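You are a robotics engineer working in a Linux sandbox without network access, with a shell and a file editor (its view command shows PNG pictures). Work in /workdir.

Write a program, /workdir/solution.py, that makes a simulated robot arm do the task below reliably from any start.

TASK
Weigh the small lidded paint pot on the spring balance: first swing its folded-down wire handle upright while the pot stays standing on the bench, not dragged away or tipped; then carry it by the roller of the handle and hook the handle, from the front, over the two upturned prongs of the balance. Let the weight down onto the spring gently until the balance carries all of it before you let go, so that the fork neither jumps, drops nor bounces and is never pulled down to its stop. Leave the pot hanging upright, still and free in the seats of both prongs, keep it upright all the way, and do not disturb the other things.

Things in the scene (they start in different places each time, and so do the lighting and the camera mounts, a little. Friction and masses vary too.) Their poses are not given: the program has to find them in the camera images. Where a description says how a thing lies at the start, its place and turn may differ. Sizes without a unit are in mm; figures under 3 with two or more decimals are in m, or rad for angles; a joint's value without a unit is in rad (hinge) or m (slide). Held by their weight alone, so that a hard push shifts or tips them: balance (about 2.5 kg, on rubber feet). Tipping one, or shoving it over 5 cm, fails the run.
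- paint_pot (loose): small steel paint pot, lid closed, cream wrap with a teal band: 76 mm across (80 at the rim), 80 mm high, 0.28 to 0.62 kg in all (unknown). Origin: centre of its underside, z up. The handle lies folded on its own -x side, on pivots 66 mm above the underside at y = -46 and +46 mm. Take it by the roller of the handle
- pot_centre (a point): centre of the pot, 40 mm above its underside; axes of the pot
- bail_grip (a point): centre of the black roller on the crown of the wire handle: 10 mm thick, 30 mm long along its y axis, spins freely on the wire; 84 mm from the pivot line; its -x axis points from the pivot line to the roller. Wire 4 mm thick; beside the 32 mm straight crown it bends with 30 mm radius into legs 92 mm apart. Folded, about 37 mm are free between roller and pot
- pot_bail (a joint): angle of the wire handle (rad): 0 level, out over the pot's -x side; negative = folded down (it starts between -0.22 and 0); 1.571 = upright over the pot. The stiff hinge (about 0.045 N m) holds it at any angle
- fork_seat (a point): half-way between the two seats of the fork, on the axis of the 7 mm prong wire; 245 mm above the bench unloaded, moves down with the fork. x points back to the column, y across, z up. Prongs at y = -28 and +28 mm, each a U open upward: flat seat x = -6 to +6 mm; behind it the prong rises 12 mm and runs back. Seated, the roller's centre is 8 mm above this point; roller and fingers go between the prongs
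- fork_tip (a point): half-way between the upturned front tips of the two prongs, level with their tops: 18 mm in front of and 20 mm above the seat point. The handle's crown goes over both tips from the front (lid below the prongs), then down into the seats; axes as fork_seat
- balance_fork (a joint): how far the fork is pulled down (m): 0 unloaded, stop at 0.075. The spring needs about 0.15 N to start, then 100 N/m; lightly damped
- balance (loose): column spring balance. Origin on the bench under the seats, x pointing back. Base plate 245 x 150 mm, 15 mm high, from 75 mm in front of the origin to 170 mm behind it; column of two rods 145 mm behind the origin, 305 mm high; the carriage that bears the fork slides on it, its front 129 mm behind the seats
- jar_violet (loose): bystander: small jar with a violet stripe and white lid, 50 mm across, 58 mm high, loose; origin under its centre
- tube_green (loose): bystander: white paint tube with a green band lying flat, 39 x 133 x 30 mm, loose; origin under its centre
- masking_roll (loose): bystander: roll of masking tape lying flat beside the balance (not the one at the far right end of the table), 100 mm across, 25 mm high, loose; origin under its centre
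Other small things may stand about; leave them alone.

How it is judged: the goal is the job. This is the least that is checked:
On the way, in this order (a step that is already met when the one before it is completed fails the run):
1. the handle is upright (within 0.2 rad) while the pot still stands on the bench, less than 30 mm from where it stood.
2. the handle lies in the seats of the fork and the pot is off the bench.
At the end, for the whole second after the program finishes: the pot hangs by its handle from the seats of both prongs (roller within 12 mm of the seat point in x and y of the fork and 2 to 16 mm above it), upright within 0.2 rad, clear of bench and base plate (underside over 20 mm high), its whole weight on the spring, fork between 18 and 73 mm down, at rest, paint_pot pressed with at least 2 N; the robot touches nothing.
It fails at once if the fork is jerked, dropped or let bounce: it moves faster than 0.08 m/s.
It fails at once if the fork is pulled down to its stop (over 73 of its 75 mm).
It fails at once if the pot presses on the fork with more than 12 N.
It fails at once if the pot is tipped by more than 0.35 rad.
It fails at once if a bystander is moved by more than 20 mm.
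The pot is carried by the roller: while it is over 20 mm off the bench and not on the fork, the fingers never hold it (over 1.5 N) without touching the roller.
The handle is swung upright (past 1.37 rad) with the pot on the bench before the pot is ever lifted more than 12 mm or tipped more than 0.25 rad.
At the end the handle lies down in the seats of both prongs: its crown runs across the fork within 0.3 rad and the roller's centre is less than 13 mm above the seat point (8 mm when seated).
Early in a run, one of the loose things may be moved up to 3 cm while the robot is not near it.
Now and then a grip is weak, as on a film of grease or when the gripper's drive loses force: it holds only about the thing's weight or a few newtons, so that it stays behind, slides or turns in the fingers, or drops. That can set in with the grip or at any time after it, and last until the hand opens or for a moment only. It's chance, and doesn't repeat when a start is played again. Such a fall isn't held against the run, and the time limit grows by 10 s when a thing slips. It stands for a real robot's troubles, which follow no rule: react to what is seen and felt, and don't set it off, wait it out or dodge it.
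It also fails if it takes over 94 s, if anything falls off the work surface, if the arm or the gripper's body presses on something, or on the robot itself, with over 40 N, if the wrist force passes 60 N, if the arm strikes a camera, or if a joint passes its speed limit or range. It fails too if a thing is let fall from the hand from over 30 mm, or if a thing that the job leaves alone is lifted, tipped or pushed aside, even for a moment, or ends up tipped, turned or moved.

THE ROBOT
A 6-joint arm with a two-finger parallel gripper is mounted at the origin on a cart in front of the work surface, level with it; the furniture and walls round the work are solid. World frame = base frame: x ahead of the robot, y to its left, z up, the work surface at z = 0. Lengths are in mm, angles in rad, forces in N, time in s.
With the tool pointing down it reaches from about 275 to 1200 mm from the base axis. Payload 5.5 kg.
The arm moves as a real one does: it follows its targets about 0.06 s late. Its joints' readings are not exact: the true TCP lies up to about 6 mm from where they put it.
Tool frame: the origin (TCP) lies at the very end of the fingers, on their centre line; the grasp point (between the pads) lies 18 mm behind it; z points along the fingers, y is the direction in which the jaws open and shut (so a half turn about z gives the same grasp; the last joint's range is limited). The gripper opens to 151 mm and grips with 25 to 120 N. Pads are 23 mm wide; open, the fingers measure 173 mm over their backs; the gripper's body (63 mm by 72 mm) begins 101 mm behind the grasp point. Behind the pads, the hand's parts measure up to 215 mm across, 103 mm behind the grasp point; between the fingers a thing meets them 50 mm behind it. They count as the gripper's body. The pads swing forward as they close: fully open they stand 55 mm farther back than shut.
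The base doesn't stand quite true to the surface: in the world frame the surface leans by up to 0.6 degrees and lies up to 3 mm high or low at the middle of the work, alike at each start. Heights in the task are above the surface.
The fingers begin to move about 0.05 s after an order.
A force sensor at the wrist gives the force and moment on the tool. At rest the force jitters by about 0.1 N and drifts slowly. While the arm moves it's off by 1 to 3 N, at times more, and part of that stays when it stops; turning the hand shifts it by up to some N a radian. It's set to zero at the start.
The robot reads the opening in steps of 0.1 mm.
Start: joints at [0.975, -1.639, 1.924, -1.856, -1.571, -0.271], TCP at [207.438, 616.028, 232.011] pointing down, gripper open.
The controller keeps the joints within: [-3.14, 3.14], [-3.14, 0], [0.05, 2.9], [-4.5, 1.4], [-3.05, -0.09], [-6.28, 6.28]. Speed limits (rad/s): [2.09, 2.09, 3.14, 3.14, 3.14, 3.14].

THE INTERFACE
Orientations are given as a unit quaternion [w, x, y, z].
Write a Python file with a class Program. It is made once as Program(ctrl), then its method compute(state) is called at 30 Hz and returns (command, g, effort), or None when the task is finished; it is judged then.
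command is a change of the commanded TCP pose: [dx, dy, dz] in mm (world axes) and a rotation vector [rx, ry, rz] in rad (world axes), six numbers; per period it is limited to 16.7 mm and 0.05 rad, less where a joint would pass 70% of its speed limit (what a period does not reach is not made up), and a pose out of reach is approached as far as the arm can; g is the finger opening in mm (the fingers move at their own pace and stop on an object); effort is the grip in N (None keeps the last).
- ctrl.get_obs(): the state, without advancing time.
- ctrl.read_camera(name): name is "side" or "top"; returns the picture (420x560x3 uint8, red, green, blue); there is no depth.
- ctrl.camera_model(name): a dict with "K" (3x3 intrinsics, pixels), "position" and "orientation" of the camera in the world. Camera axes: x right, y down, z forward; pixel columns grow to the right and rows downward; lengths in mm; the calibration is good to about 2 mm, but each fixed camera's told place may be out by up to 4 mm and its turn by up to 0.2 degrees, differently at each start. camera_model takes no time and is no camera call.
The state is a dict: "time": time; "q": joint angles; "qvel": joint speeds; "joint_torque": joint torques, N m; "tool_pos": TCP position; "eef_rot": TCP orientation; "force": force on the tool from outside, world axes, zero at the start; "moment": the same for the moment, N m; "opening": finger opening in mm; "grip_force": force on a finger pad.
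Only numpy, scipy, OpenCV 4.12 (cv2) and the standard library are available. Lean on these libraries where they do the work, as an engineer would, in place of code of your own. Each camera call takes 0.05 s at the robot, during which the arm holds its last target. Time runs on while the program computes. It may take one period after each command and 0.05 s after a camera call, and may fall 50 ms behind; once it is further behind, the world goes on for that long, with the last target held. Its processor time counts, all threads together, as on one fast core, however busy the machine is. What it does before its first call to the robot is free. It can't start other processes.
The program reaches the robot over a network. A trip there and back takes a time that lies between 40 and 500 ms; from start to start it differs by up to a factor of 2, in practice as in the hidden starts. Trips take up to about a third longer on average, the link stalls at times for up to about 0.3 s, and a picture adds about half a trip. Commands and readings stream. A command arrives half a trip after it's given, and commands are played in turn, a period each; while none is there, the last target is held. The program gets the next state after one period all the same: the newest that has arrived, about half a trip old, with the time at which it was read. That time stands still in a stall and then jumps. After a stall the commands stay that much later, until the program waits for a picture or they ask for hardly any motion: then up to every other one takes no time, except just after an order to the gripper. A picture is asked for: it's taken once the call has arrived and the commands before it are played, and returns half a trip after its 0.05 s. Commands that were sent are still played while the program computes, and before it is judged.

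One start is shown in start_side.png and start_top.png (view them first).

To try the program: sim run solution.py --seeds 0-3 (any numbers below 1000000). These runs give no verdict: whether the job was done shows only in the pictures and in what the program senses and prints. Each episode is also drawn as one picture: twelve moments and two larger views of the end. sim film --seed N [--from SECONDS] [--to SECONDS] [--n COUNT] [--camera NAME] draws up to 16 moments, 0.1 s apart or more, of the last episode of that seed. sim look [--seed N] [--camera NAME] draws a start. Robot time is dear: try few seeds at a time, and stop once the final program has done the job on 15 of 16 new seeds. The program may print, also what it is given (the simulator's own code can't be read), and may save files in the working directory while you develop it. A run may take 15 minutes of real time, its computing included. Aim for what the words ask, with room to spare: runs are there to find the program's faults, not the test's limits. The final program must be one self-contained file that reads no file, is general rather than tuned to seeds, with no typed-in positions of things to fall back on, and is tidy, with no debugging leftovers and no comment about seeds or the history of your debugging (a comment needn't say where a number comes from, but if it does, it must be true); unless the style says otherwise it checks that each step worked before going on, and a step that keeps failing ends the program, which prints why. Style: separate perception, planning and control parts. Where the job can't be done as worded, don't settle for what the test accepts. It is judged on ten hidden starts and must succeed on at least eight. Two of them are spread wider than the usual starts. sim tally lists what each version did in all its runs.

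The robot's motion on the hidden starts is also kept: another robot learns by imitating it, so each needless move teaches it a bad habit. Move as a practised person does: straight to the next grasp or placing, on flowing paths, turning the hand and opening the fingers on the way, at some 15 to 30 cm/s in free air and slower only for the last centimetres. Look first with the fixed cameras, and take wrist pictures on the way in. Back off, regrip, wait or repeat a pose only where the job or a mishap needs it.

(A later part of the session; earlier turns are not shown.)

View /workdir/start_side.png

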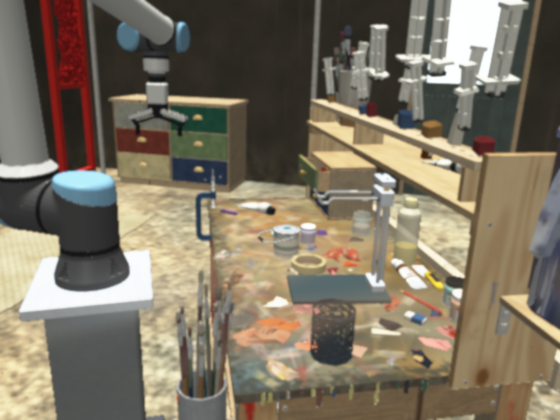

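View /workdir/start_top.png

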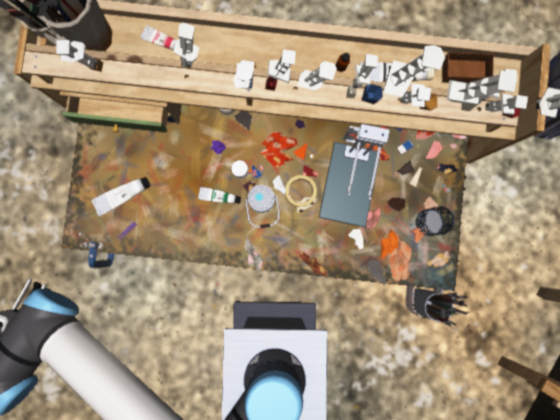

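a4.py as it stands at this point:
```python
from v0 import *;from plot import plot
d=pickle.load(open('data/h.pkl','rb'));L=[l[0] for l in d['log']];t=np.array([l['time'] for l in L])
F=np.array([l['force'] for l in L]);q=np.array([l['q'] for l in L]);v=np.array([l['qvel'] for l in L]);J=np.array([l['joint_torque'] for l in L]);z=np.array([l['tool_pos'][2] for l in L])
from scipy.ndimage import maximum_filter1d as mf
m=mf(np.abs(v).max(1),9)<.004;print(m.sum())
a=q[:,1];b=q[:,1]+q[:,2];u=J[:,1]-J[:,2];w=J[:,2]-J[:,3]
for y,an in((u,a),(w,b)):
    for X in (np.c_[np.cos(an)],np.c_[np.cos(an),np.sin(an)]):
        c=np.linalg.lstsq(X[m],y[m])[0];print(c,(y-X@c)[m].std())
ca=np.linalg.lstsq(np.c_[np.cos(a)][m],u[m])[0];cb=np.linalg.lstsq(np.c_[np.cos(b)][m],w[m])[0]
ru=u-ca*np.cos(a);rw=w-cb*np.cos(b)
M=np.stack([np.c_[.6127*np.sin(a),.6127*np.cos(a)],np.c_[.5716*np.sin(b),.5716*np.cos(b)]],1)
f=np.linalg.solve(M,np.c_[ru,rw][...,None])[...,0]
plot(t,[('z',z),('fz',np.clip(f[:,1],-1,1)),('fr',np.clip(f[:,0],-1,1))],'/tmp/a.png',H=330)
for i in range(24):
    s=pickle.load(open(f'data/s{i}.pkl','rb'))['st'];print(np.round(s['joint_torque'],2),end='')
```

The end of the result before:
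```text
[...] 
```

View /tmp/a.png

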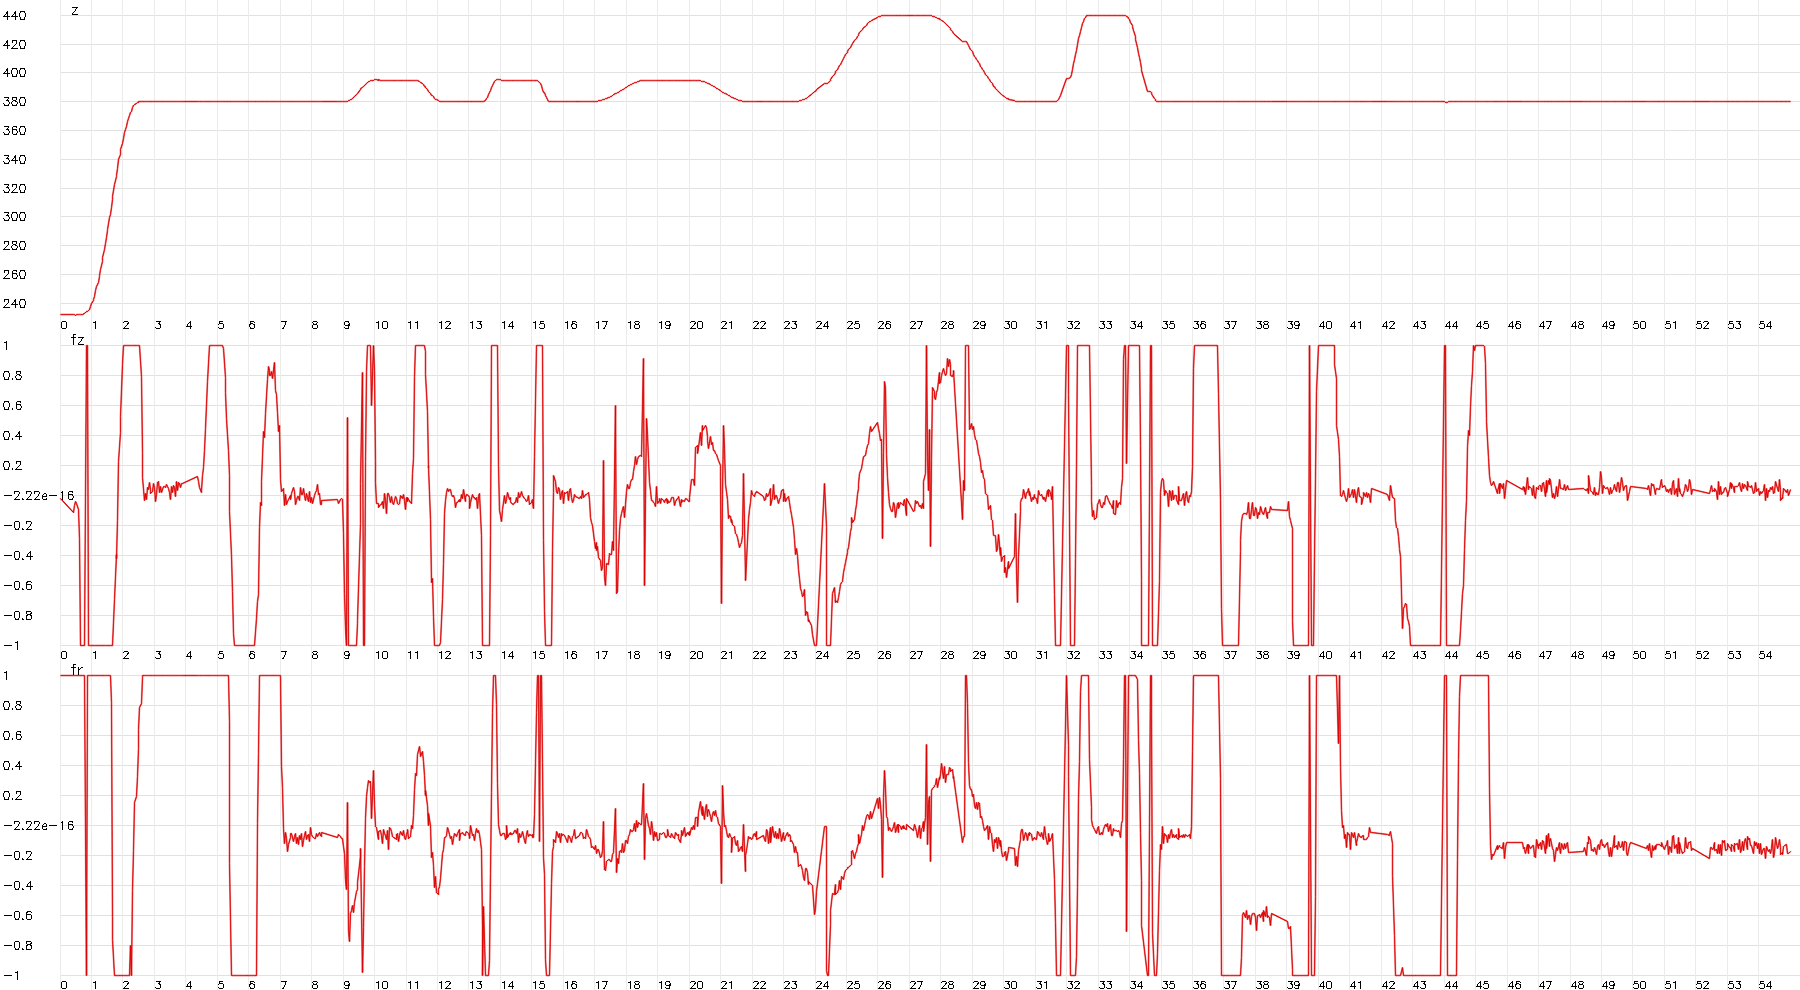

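```bash
cd /workdir; cat >> a4.py <<'E'
print()
for y,an in((u,a),(w,b)):
    X=np.c_[np.cos(an),np.sin(an),np.sin(an)*np.cos(q[:,0]),np.sin(an)*np.sin(q[:,0])]
    c=np.linalg.lstsq(X[m],y[m])[0];print(c,(y-X@c)[m].std())
E
python3 a4.py | tail -2
cat > p_head.py <<'E'
"""Weigh a paint pot: swing its handle upright, carry it by the roller, hang it on a spring balance.

Units are mm, rad, N and s.  The file has three parts:
  perception  fits wire-frame models of pot, balance and hand to the two fixed cameras and
              reads the load on the hand from the joint torques;
  planning    turns those poses into smooth paths;
  control     plays the paths, checks each step and recovers from a lost grip.
"""
from collections import deque, namedtuple

import cv2
import numpy as np
from scipy.ndimage import maximum_filter
from scipy.optimize import minimize
from scipy.spatial.transform import Rotation

cv2.setNumThreads(1)

RATE = 30.0
UP = np.array([0.0, 0.0, 1.0])

# Pot, in its own frame.
RIM_RADIUS, WALL_RADIUS, LID_HEIGHT, BAND_HEIGHT = 40.0, 38.0, 80.0, 28.0
PIVOT_HEIGHT, BAIL_LENGTH, ROLLER_THICKNESS = 66.0, 84.0, 10.0
HANG_LENGTH = PIVOT_HEIGHT + BAIL_LENGTH
UPRIGHT = np.pi / 2
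LEAST_WEIGHT = 0.28 * 9.81
SWING_PERIOD = 0.69                 # of the pot hanging from its roller

# Balance, in its own frame.
PLATE_FRONT, PLATE_BACK, PLATE_HALF_WIDTH, PLATE_HEIGHT = -75.0, 170.0, 75.0, 15.0
SEAT_HEIGHT, SEATED_ROLLER, PRONG_OFFSET = 245.0, 8.0, 28.0
PRONG_PROFILE = [(-18, 20), (-15, 9), (-6, 0), (6, 0), (18, 12), (120, 12)]     # (x, z) from the seat
SPRING_RATE, SPRING_PRELOAD, FORK_TRAVEL = 0.1, 0.15, 68.0

# Robot.
GRASP_DEPTH = 18.0                  # grasp point behind the TCP
WRIST_LENGTH = 381.0                # wrist centre behind the grasp point
UPPER_ARM, FOREARM = 0.6127, 0.5716     # m

Pot = namedtuple("Pot", "base yaw bail")
Balance = namedtuple("Balance", "base yaw")


class Failure(Exception):
    """The job cannot go on."""


class Mishap(Exception):
    """A step went wrong; the pot is not in the hand and the job can be taken up again."""


def turn(yaw):
    c, s = np.cos(yaw), np.sin(yaw)
    return np.array([[c, -s, 0.0], [s, c, 0.0], [0.0, 0.0, 1.0]])


def pitch(angle):
    c, s = np.cos(angle), np.sin(angle)
    return np.array([[c, 0.0, s], [0.0, 1.0, 0.0], [-s, 0.0, c]])


def hand_axes(pose):
    """Axes of a hand pose (grasp point x, y, z, yaw, tilt): jaw direction, across the pads, toward the wrist."""
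    return turn(pose[3]) @ pitch(-pose[4])


def roller_of(pot, bail=None):
    bail = pot.bail if bail is None else bail
    return pot.base + turn(pot.yaw) @ [-BAIL_LENGTH * np.cos(bail), 0.0, PIVOT_HEIGHT + BAIL_LENGTH * np.sin(bail)]


E
cat > p_perc.py <<'E'
# ---------------------------------------------------------------------------------------------
# Perception
# ---------------------------------------------------------------------------------------------

# Colour mixes (red, green, blue) in which a line of a model shows.
BLUE, COOL, RED, GREY = (0, 0, 1), (-1.5, 0, 1.5), (1, 0, 0), (0.33, 0.33, 0.33)
# Weights of the three samples taken across a line: right of it, on it, left of it.
EDGE, BRIGHT, DARK = (-1, 0, 1), (-0.5, 1, -0.5), (0.5, -1, 0.5)


class Outline(namedtuple("Outline", "points tangents kernel reach weight")):
    """Points on the lines of a model, each with the filter that responds to its line in a picture."""

    @classmethod
    def line(cls, corners, taps, colour, reach=1.0, weight=1.0, step=5.0):
        """A polyline; an EDGE has its brighter side on the left as the camera sees it. Reach is in pixels."""
        corners = np.asarray(corners, float)
        along = np.r_[0.0, np.cumsum(np.linalg.norm(np.diff(corners, axis=0), axis=1))]
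        stations = np.linspace(0.0, along[-1], max(3, int(along[-1] / step) + 1))
        points = np.stack([np.interp(stations, along, c) for c in corners.T], axis=1)
        count = len(points)
        tangents = np.gradient(points, axis=0)
        tangents /= np.linalg.norm(tangents, axis=1, keepdims=True)
        return cls(points, tangents, np.tile(np.outer(taps, colour).ravel(), (count, 1)),
                   np.full(count, reach), np.full(count, weight * along[-1] / count))

    @classmethod
    def join(cls, *parts):
        return cls(*(np.concatenate(field) for field in zip(*parts)))

    def placed(self, position, axes=np.eye(3)):
        return self._replace(points=self.points @ axes.T + position, tangents=self.tangents @ axes.T)

    def only(self, keep):
        return Outline(*(field[keep] for field in self))


def arc(radius, height, start=0.0, end=2 * np.pi):
    angles = np.linspace(start, end, 40)
    return np.c_[radius * np.cos(angles), radius * np.sin(angles), np.full(40, height)]


class View:
    """One picture with its camera. `shift` (pixels) makes up for the error of the told camera pose."""

    def __init__(self, picture, model):
        self.image = picture.astype(np.float32) / max(float(np.median(picture[::4, ::4].max(axis=2))), 1.0)
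        self.position = np.asarray(model["position"], float)
        axes = Rotation.from_quat(model["orientation"], scalar_first=True).as_matrix()
        self.projection = axes @ np.asarray(model["K"], float).T
        self.shift = np.zeros(2)

    def project(self, points):
        rays = (points - self.position) @ self.projection
        return rays[..., :2] / rays[..., 2:] + self.shift

    def back_project(self, pixel, height):
        ray = np.linalg.solve(self.projection.T, np.r_[pixel - self.shift, 1.0])
        return self.position + ray * (height - self.position[2]) / ray[2]

    def sample(self, pixels):
        return cv2.remap(self.image, pixels.astype(np.float32), None, cv2.INTER_CUBIC,
                         borderMode=cv2.BORDER_REPLICATE)

    def plan_view(self, xs, ys, height):
        """Log colours of the level plane at the given height, indexed [x, y, colour]."""
        grid = np.stack(np.meshgrid(xs, ys, [height], indexing="ij"), axis=-1)[:, :, 0]
        return np.log(np.maximum(self.sample(self.project(grid)), 0.0) + 0.05)

    def bearing(self, point):
        """Heading from a point toward the camera."""
        return np.arctan2(self.position[1] - point[1], self.position[0] - point[0])

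    def match(self, outline, shift=0.0):
        """How well the picture shows an outline, from -1 to 1."""
        if not len(outline.points):
            return 0.0
        pixels = self.project(outline.points)
        along = self.project(outline.points + outline.tangents) - pixels
        left = along[:, ::-1] * [1.0, -1.0] * (outline.reach / (np.hypot(*along.T) + 1e-9))[:, None]
        colours = self.sample(pixels[:, None] + shift + left[:, None] * [[-1.0], [0.0], [1.0]])
        response = np.einsum("ij,ij->i", colours.reshape(-1, 9), outline.kernel)
        return float(np.tanh(response / 0.35) @ outline.weight / outline.weight.sum())


def best_fit(score, starts, steps):
    """Climb from the best of some starts to a maximum of score; returns the place and its score."""
    start, steps = np.asarray(max(starts, key=score), float), np.asarray(steps, float)
    simplex = np.vstack([np.zeros(len(steps)), np.eye(len(steps))])
    result = minimize(lambda u: -score(start + u * steps), simplex[0], method="Nelder-Mead",
                      options={"initial_simplex": simplex, "xatol": 0.04, "fatol": 1.0})
    return start + result.x * steps, -result.fun


def grid(*axes):
    return np.stack(np.meshgrid(*axes), axis=-1).reshape(-1, len(axes)).astype(float)


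def register(view, outline):
    """Shift the view so that it shows the outline where the model puts it; returns the match."""
    steps = np.arange(-4.5, 4.6, 1.5)
    shift, quality = best_fit(lambda s: view.match(outline, s), grid(steps, steps), [0.7, 0.7])
    view.shift = view.shift + shift
    return quality


def bail_outline():
    """Wire and roller of the level handle, about the middle of the pivot line."""
    bend = arc(30.0, 0.0, np.pi, np.pi / 2) + [30.0 - BAIL_LENGTH, 16.0, 0.0]
    leg = np.vstack([bend[4:], [-4.0, 46.0, 0.0]])
    roller = [[-BAIL_LENGTH, -12.0, 0.0], [-BAIL_LENGTH, 12.0, 0.0]]
    return Outline.join(Outline.line(leg, BRIGHT, BLUE, 1.8), Outline.line(leg * [1, -1, 1], BRIGHT, BLUE, 1.8),
                        Outline.line(roller, DARK, RED, 3.0, weight=2.5, step=3.0))


BAIL = bail_outline()
LID = Outline.line(arc(RIM_RADIUS, LID_HEIGHT), EDGE, BLUE)
PLATE = Outline.line([[x, y * PLATE_HALF_WIDTH, PLATE_HEIGHT]
                      for x, y in ((100, 1), (PLATE_FRONT, 1), (PLATE_FRONT, -1), (100, -1))], EDGE, COOL, step=7.0)
PRONGS = Outline.join(*(Outline.line([(x, y, SEAT_HEIGHT + z) for x, z in part], BRIGHT, BLUE, 2.0, weight, step)
                        for y in (-PRONG_OFFSET, PRONG_OFFSET)
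                        for part, weight, step in ((PRONG_PROFILE[:-1], 2.0, 3.0), (PRONG_PROFILE[-2:], 1.0, 6.0))))


def placed_bail(pot):
    return BAIL.placed(pot.base + PIVOT_HEIGHT * UP, turn(pot.yaw) @ pitch(pot.bail))


def pot_from_side(side, base):
    """Lid, flanks and teal band of an upright pot as the side camera sees them, about its base."""
    flanks = [Outline.line([[0, y * WALL_RADIUS, 41 + y * 33], [0, y * WALL_RADIUS, 41 - y * 33]], EDGE, COOL)
              for y in (-1, 1)]
    flanks = [flank._replace(tangents=-flank.tangents) for flank in flanks]
    band = Outline.line(arc(WALL_RADIUS, BAND_HEIGHT, -1.2, 1.2), DARK, RED, 3.0, weight=2.0)
    return Outline.join(LID, band, *flanks).placed(0.0, turn(side.bearing(base)))


def clear_of_hand(view, outline, hand, opening):
    """The part of an outline that the hand does not hide from the camera."""
    if hand is None:
        return outline
    axes = hand_axes(hand)
    points, camera = (outline.points - hand[:3]) @ axes, (view.position - hand[:3]) @ axes
    hidden = np.zeros(len(points), bool)
    sections = [(0, opening / 2 + 11, 12), (35, opening / 2 + 33, 25), (55, opening / 2 + 33, 25), (100, 40, 28),
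                (150, 38, 32), (225, 38, 32), (270, 46, 46), (330, 50, 50), (420, 50, 50)]
    for height, half_x, half_y in sections:
        share = (height - points[:, 2]) / (camera[2] - points[:, 2])
        crossing = np.abs(points + share[:, None] * (camera - points))
        hidden |= (share > 0) & (crossing[:, 0] < half_x + 5) & (crossing[:, 1] < half_y + 5)
    return outline.only(~hidden)


def find_balance(top):
    """Search the bench for the grey-blue base plate, then fit plate and prongs."""
    xs, ys, half = np.arange(220.0, 850.0, 6.0), np.arange(-620.0, 620.0, 6.0), 21
    colours = top.plan_view(xs, ys, PLATE_HEIGHT)
    cool = colours[..., 2] - colours[..., 0]
    dx, dy = np.mgrid[-half:half + 1, -half:half + 1] * 6.0
    guesses = []
    for yaw in np.arange(-0.9, 0.91, 0.075):
        forward, across = dx * np.cos(yaw) + dy * np.sin(yaw), dy * np.cos(yaw) - dx * np.sin(yaw)
        plate = ((forward > PLATE_FRONT) & (np.abs(across) < PLATE_HALF_WIDTH)).astype(np.float32)
        _, likeness, _, (j, i) = cv2.minMaxLoc(cv2.matchTemplate(cool, plate, cv2.TM_CCOEFF_NORMED))
        guesses.append((likeness, xs[i + half], ys[j + half], yaw))
    guess = np.array(max(guesses)[1:])

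    def score(p):
        base, axes = [p[0], p[1], 0.0], turn(p[2])
        return (top.match(PLATE.placed(base, axes)) + top.match(PRONGS.placed(base, axes))) / 2

    p, quality = best_fit(score, guess + grid([-4, 0, 4], [-4, 0, 4], [-0.035, 0, 0.035]), [2, 2, 0.015])
    return (Balance(np.array([p[0], p[1], 0.0]), p[2]) if quality > 0.35 else None)


def placed_prongs(balance, sag=0.0):
    return PRONGS.placed(balance.base - sag * UP, turn(balance.yaw))


def lid_candidates(top):
    """Places on the bench that look like the grey lid with its teal spot, the best first."""
    xs, ys, half = np.arange(230.0, 830.0, 4.0), np.arange(-600.0, 600.0, 4.0), 14
    colours = top.plan_view(xs, ys, LID_HEIGHT)
    radius = np.hypot(*np.mgrid[-half:half + 1, -half:half + 1]) * 4.0
    disc, spot = (radius < RIM_RADIUS).astype(np.float32), (radius < 16).astype(np.float32)
    likeness = sum(cv2.matchTemplate(np.ascontiguousarray(layer), shape, cv2.TM_CCOEFF_NORMED)
                   for layer, shape in ((colours[..., 2] - colours[..., 0], disc), (colours[..., 2], disc),
                                        (colours[..., 1] - colours[..., 0], spot + 0.3 * disc)))
    peaks = np.argwhere(likeness == maximum_filter(likeness, 15))
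    peaks = peaks[np.argsort(-likeness[tuple(peaks.T)])[:3]]
    return [np.array([xs[i + half], ys[j + half], 0.0]) for i, j in peaks]


def floor_under(point, balance):
    x, y, _ = (point - balance.base) @ turn(balance.yaw)
    return PLATE_HEIGHT if PLATE_FRONT < x < PLATE_BACK and abs(y) < PLATE_HALF_WIDTH else 0.0


def fit_lid(top, guess, hand=None, opening=0.0):
    """Base of the pot from the rim of its lid, and the match."""
    lid = clear_of_hand(top, LID.placed(guess), hand, opening)
    move, quality = best_fit(lambda d: top.match(lid.placed([*d, 0.0])), grid([-4, 0, 4], [-4, 0, 4]), [2, 2])
    return guess + [*move, 0.0], quality


def find_pot(top, side, balance, bails, hand=None, opening=0.0):
    """The standing pot, its handle near one of the given angles, or None. Registers the side view on it."""
    found = []
    for guess in lid_candidates(top):
        floor = floor_under(guess, balance)
        guess = top.back_project(top.project(guess + LID_HEIGHT * UP), floor + LID_HEIGHT) - LID_HEIGHT * UP
        base, from_top = fit_lid(top, guess, hand, opening)
        side.shift = np.zeros(2)
        from_side = register(side, pot_from_side(side, base).placed(base))
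        found.append((from_top + from_side, base, side.shift))
        if from_top > 0.6 and from_side > 0.3:
            break
    quality, base, side.shift = max(found, key=lambda entry: entry[0])
    if quality < 0.7:
        return None

    def score(p):
        bail = placed_bail(Pot(base, *p))
        return top.match(bail) + side.match(bail)

    (yaw, bail), quality = best_fit(score, grid(np.arange(-1.56, 1.57, 0.06), bails), [0.03, 0.04])
    return Pot(base, yaw, bail) if quality > 0.25 else None


def hand_from_side(side, hand, opening):
    """The light housing and the two nearer finger links of the gripper as the side camera sees them."""
    axes = hand_axes(hand)
    camera = (side.position - hand[:3]) @ axes
    near = np.sign(camera[1])
    half_x, half_y, low, high = HOUSING
    parts = []
    corners = np.array([[-half_x, -half_y], [half_x, -half_y], [half_x, half_y], [-half_x, half_y]])
    for a, b in zip(corners, np.roll(corners, -1, axis=0)):
        if (a + b) @ (camera[:2] - (a + b) / 2) > 0:
            parts.append(Outline.line([[*(0.9 * a + 0.1 * b), low], [*(0.1 * a + 0.9 * b), low]], EDGE, GREY, weight=2))
    across = corners @ [-camera[1], camera[0]]
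    left, right = corners[across.argmin()], corners[across.argmax()]
    parts.append(Outline.line([[*left, high], [*left, low + 4]], EDGE, BLUE))
    parts.append(Outline.line([[*right, low + 4], [*right, high]], EDGE, BLUE))
    top_x, top_z, out_x, face, radius = LINK
    spread = opening / 2 + out_x - top_x
    for sign in (-1, 1):
        upper = np.array([sign * top_x, near * face, top_z])
        lower = upper + [sign * spread, 0.0, -np.sqrt(80.0 ** 2 - spread ** 2)]
        angles = np.linspace(0.0, np.pi, 12)
        end = upper + radius * np.c_[-near * np.cos(angles), 0 * angles, np.sin(angles)]
        parts.append(Outline.line(end, EDGE, GREY, step=3.0))
        inner = [upper - [sign * radius, 0, 0], lower - [sign * radius, 0, 0]]
        parts.append(Outline.line(inner[::int(-sign * near)], EDGE, GREY, weight=0.5))
    return Outline.join(*parts).placed(hand[:3], axes)


HOUSING = [36.0, 28.0, 152.0, 220.0]    # half sizes, lower and upper end above the grasp point
LINK = [24.0, 124.5, 23.5, 22.0, 9.0]   # upper pivot x and z, lower pivot outside the pad, face, half width
CAP_HEIGHT = 416.0                      # light blue cap on the last joint, above the grasp point


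def hand_error(top, side, hand, opening):
    """Where the cameras see the hand less where the joints put it, or None."""
    cap = hand[:3] + CAP_HEIGHT * hand_axes(hand)[:, 2]
    red, _, blue = cv2.split(top.image)
    _, labels, stats, centres = cv2.connectedComponentsWithStats((blue - red > 0.22 * blue + 0.05).astype(np.uint8))
    column, row = np.clip(top.project(cap), 0, np.array(labels.shape[::-1]) - 1).astype(int)
    label = labels[row, column]
    seen = top.back_project(centres[label], cap[2]) - cap
    if label == 0 or np.linalg.norm(seen) > 25:
        return None
    sight = (cap - top.position) / (cap - top.position)[2]
    across = turn(side.bearing(hand))[:, 1]
    outline = hand_from_side(side, hand, opening)
    error = lambda p: seen + p[0] * sight + p[1] * across
    p, quality = best_fit(lambda p: side.match(outline.placed(error(p))),
                          grid(np.arange(-12, 13, 3), [-6, -3, 0, 3, 6]), [1.5, 1.5])
    return error(p) if quality > 0.3 else None


def find_hanging_pot(top, side, guess, hand, opening):
    """Base of the upright pot near a guess, from both registered views, or None."""
    body = pot_from_side(side, guess).placed(guess)
    lid = clear_of_hand(top, LID.placed(guess), hand, opening)
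    share = lid.weight.sum() / LID.weight.sum()

    def score(move):
        return side.match(body.placed(move)) + share * top.match(lid.placed(move)) - (move[1] / 25.0) ** 2

    move, _ = best_fit(score, grid(np.arange(-12, 13, 4), [0], np.arange(-20, 9, 4)), [2, 2, 2])
    return guess + move if side.match(body.placed(move)) > 0.2 else None


def torque_load(state):
    """Downward load on the hand from the torques of shoulder, elbow and first wrist joint.

    Their differences leave the moments about the two long links, free of any moment at the hand.
    The reading is valid while the arm does not accelerate; unlike the wrist sensor, it keeps no
    offset from a move.
    """
    q, torque = state["q"], state["joint_torque"]
    angles = np.array([q[1], q[1] + q[2]])
    moments = -np.diff(torque[1:4]) + np.array([98.6, 44.5]) * np.cos(angles)
    levers = np.c_[np.sin(angles), np.cos(angles)] * [[UPPER_ARM], [FOREARM]]
    return -np.linalg.solve(levers, moments)[1]


E
cat p_head.py p_perc.py > perc.py
cat > t1.py <<'E'
from perc import *
import pickle,time
np.set_printoptions(precision=2,suppress=True,linewidth=200)
def crop(v,c,outs,r=28,k=5):
    u=v.project(c).astype(int);x0,y0=u-r
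    im=cv2.getRectSubPix(np.clip(v.image*140,0,255).astype(np.uint8),(2*r,2*r),(x0+r-.5,y0+r-.5))
    im=cv2.resize(im,None,fx=k,fy=k,interpolation=cv2.INTER_CUBIC)[...,::-1].copy()
    for o in outs:
        for p in (v.project(o.points)-[x0,y0]+.5)*k-.5: cv2.circle(im,tuple(np.round(p).astype(int)),1,(0,0,255),-1)
    return im
if __name__=='__main__':
  T=[];U=[]
  for i in range(24):
    d=pickle.load(open(f'data/s{i}.pkl','rb'));t0=time.process_time()
    top,side=View(d['top'],d['top_m']),View(d['side'],d['side_m'])
    b=find_balance(top);t1=time.process_time();p=find_pot(top,side,b,[-.18,-.05]);t2=time.process_time()
    ps=pot_from_side(side,p.base).placed(p.base);sh=side.shift
    q=[top.match(LID.placed(p.base)),side.match(ps),top.match(placed_bail(p)),side.match(placed_bail(p))]
    T+=[crop(top,p.base+[-20,0,70],[LID.placed(p.base),placed_bail(p)],22),crop(side,p.base+[-25,0,50],[ps,placed_bail(p)],22*1)]
    qq=register(side,placed_prongs(b));U.append(crop(side,b.base+[40,0,250],[placed_prongs(b)],30))
    print(i,np.r_[p.base,p.yaw,p.bail],np.array(q),sh,side.shift,np.r_[b.base[:2],b.yaw,qq,top.match(placed_prongs(b)),t1-t0,t2-t1])
  cv2.imwrite('/tmp/a.png',np.vstack([np.hstack(T[k*8:k*8+8]) for k in range(6)]))
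  cv2.imwrite('/tmp/b.png',np.vstack([np.hstack(U[k*6:k*6+6]) for k in range(4)]))
E
OMP_NUM_THREADS=1 python3 t1.py
```

View /tmp/a.png

View /tmp/b.png

```text
[-99.06312366   0.35207754   0.41694387   0.57473484] 0.01895623020441879
[-44.47014119   0.33902692   0.25356843   0.2630052 ] 0.019987830567052216
0 [597.74  98.66   0.    -0.25   0.02] [0.89 0.9  0.85 0.57] [-0.96  0.65] [-1.62  0.31] [469.74 -59.21   0.11   0.73   0.77   0.02   0.02]
1 [ 528.13 -272.81    0.      0.38   -0.19] [0.85 0.62 0.66 0.54] [3.62 2.88] [1.96 0.28] [490.21 136.12  -0.04   0.71   0.73   0.02   0.02]
2 [481.31 224.09   0.    -0.11  -0.03] [0.89 0.83 0.72 0.46] [-1.74 -0.67] [-2.5  -1.28] [512.13 -54.72  -0.23   0.68   0.79   0.02   0.02]
3 [ 579.43 -302.67    0.      0.05   -0.16] [0.87 0.63 0.76 0.64] [-0.04  1.76] [0.02 0.63] [485.27  25.72  -0.17   0.8    0.45   0.02   0.02]
4 [597.85 189.56   0.    -0.13  -0.07] [0.86 0.9  0.84 0.58] [0.93 0.96] [1.92 1.02] [ 547.6  -191.1    -0.17    0.75    0.71    0.02    0.02]
5 [ 550.7  -304.23    0.     -0.38    0.04] [0.92 0.7  0.78 0.62] [-0.15  0.83] [-0.99 -1.52] [566.19 196.65  -0.23   0.69   0.73   0.02   0.02]
6 [588.32 138.9    0.    -0.49  -0.16] [0.89 0.89 0.82 0.6 ] [ 1.31 -1.26] [ 0.16 -1.79] [ 546.51 -213.39   -0.09    0.81    0.69    0.02    0.02]
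7 [ 504.36 -187.35    0.     -0.68   -0.08] [0.82 0.8  0.77 0.46] [-1.03  0.49] [-0.92 -1.07] [520.69  86.82   0.16   0.72   0.42   0.02   0.02]
8 [536.09 157.77   0.    -0.06  -0.09] [0.94 0.9  0.82 0.57] [ 0.63 -0.14] [ 0.52 -0.77] [ 560.06 -142.05   -0.06    0.73    0.78    0.02    0.02]
9 [570.3  226.34   0.    -0.49  -0.01] [0.9  0.8  0.84 0.46] [-2.57  0.34] [-3.69  0.06] [ 542.86 -191.91    0.15    0.79    0.7     0.02    0.02]
10 [581.44  82.78   0.    -0.69   0.01] [0.82 0.71 0.77 0.42] [-0.62 -0.75] [-1.17 -0.66] [ 463.26 -274.51    0.17    0.57    0.6     0.02    0.02]
11 [576.25 251.67   0.    -0.64  -0.06] [0.94 0.72 0.85 0.34] [ 1.12 -1.41] [ 0.89 -1.36] [ 480.02 -116.48   -0.19    0.66    0.87    0.01    0.02]
12 [ 459.39 -290.01    0.     -0.37    0.01] [0.89 0.87 0.72 0.69] [-0.57  1.79] [-1.63 -1.03] [475.18 148.82  -0.2    0.75   0.65   0.02   0.02]
13 [ 519.04 -113.07    0.     -0.49    0.05] [0.82 0.85 0.8  0.59] [-2.64  1.38] [-2.39 -0.74] [577.77 203.96  -0.25   0.63   0.76   0.02   0.02]
14 [619.45 -70.21   0.     0.45  -0.05] [0.86 0.68 0.74 0.45] [0.17 2.22] [-0.03  0.24] [512.45 184.15   0.11   0.68   0.77   0.02   0.02]
15 [484.88 174.03   0.    -0.68   0.03] [0.86 0.86 0.81 0.51] [0.49 0.94] [-0.1   0.69] [ 492.78 -173.72   -0.08    0.77    0.5     0.01    0.02]
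16 [ 468.53 -260.63    0.     -0.08   -0.  ] [0.84 0.89 0.81 0.64] [1.55 0.73] [ 0.84 -1.27] [525.26 190.42   0.18   0.77   0.76   0.02   0.02]
17 [508.6   82.37   0.     0.06  -0.18] [0.87 0.84 0.73 0.49] [0.22 1.74] [0.28 1.21] [ 525.27 -243.12    0.05    0.65    0.65    0.02    0.02]
18 [ 449.   -262.92    0.     -0.88   -0.14] [0.85 0.86 0.81 0.46] [-0.98  1.17] [-1.36 -1.66] [464.67 164.53   0.04   0.68   0.68   0.02   0.02]
19 [ 524.84 -230.77    0.     -0.79    0.03] [0.84 0.73 0.71 0.53] [-0.07  2.52] [-0.83 -0.48] [540.38 215.56   0.02   0.67   0.75   0.02   0.02]
20 [ 433.81 -249.63    0.     -0.22   -0.09] [0.86 0.74 0.79 0.59] [0.17 1.58] [-0.32 -0.  ] [555.16 195.82   0.24   0.83   0.89   0.02   0.02]
21 [522.65 165.93   0.    -0.24  -0.03] [0.81 0.88 0.73 0.51] [-1.39  1.44] [-1.85  0.82] [ 557.21 -116.8    -0.2     0.77    0.59    0.02    0.02]
22 [ 510.87 -136.5     0.      0.21   -0.16] [0.9  0.8  0.86 0.61] [ 0.45 -0.81] [ 0.14 -2.32] [509.63 167.82  -0.05   0.71   0.71   0.02   0.02]
23 [491.06 168.95   0.    -0.2   -0.07] [0.88 0.92 0.78 0.43] [-2.06  0.26] [-2.33  0.18] [ 496.5  -117.78   -0.15    0.6     0.85    0.02    0.02]
```

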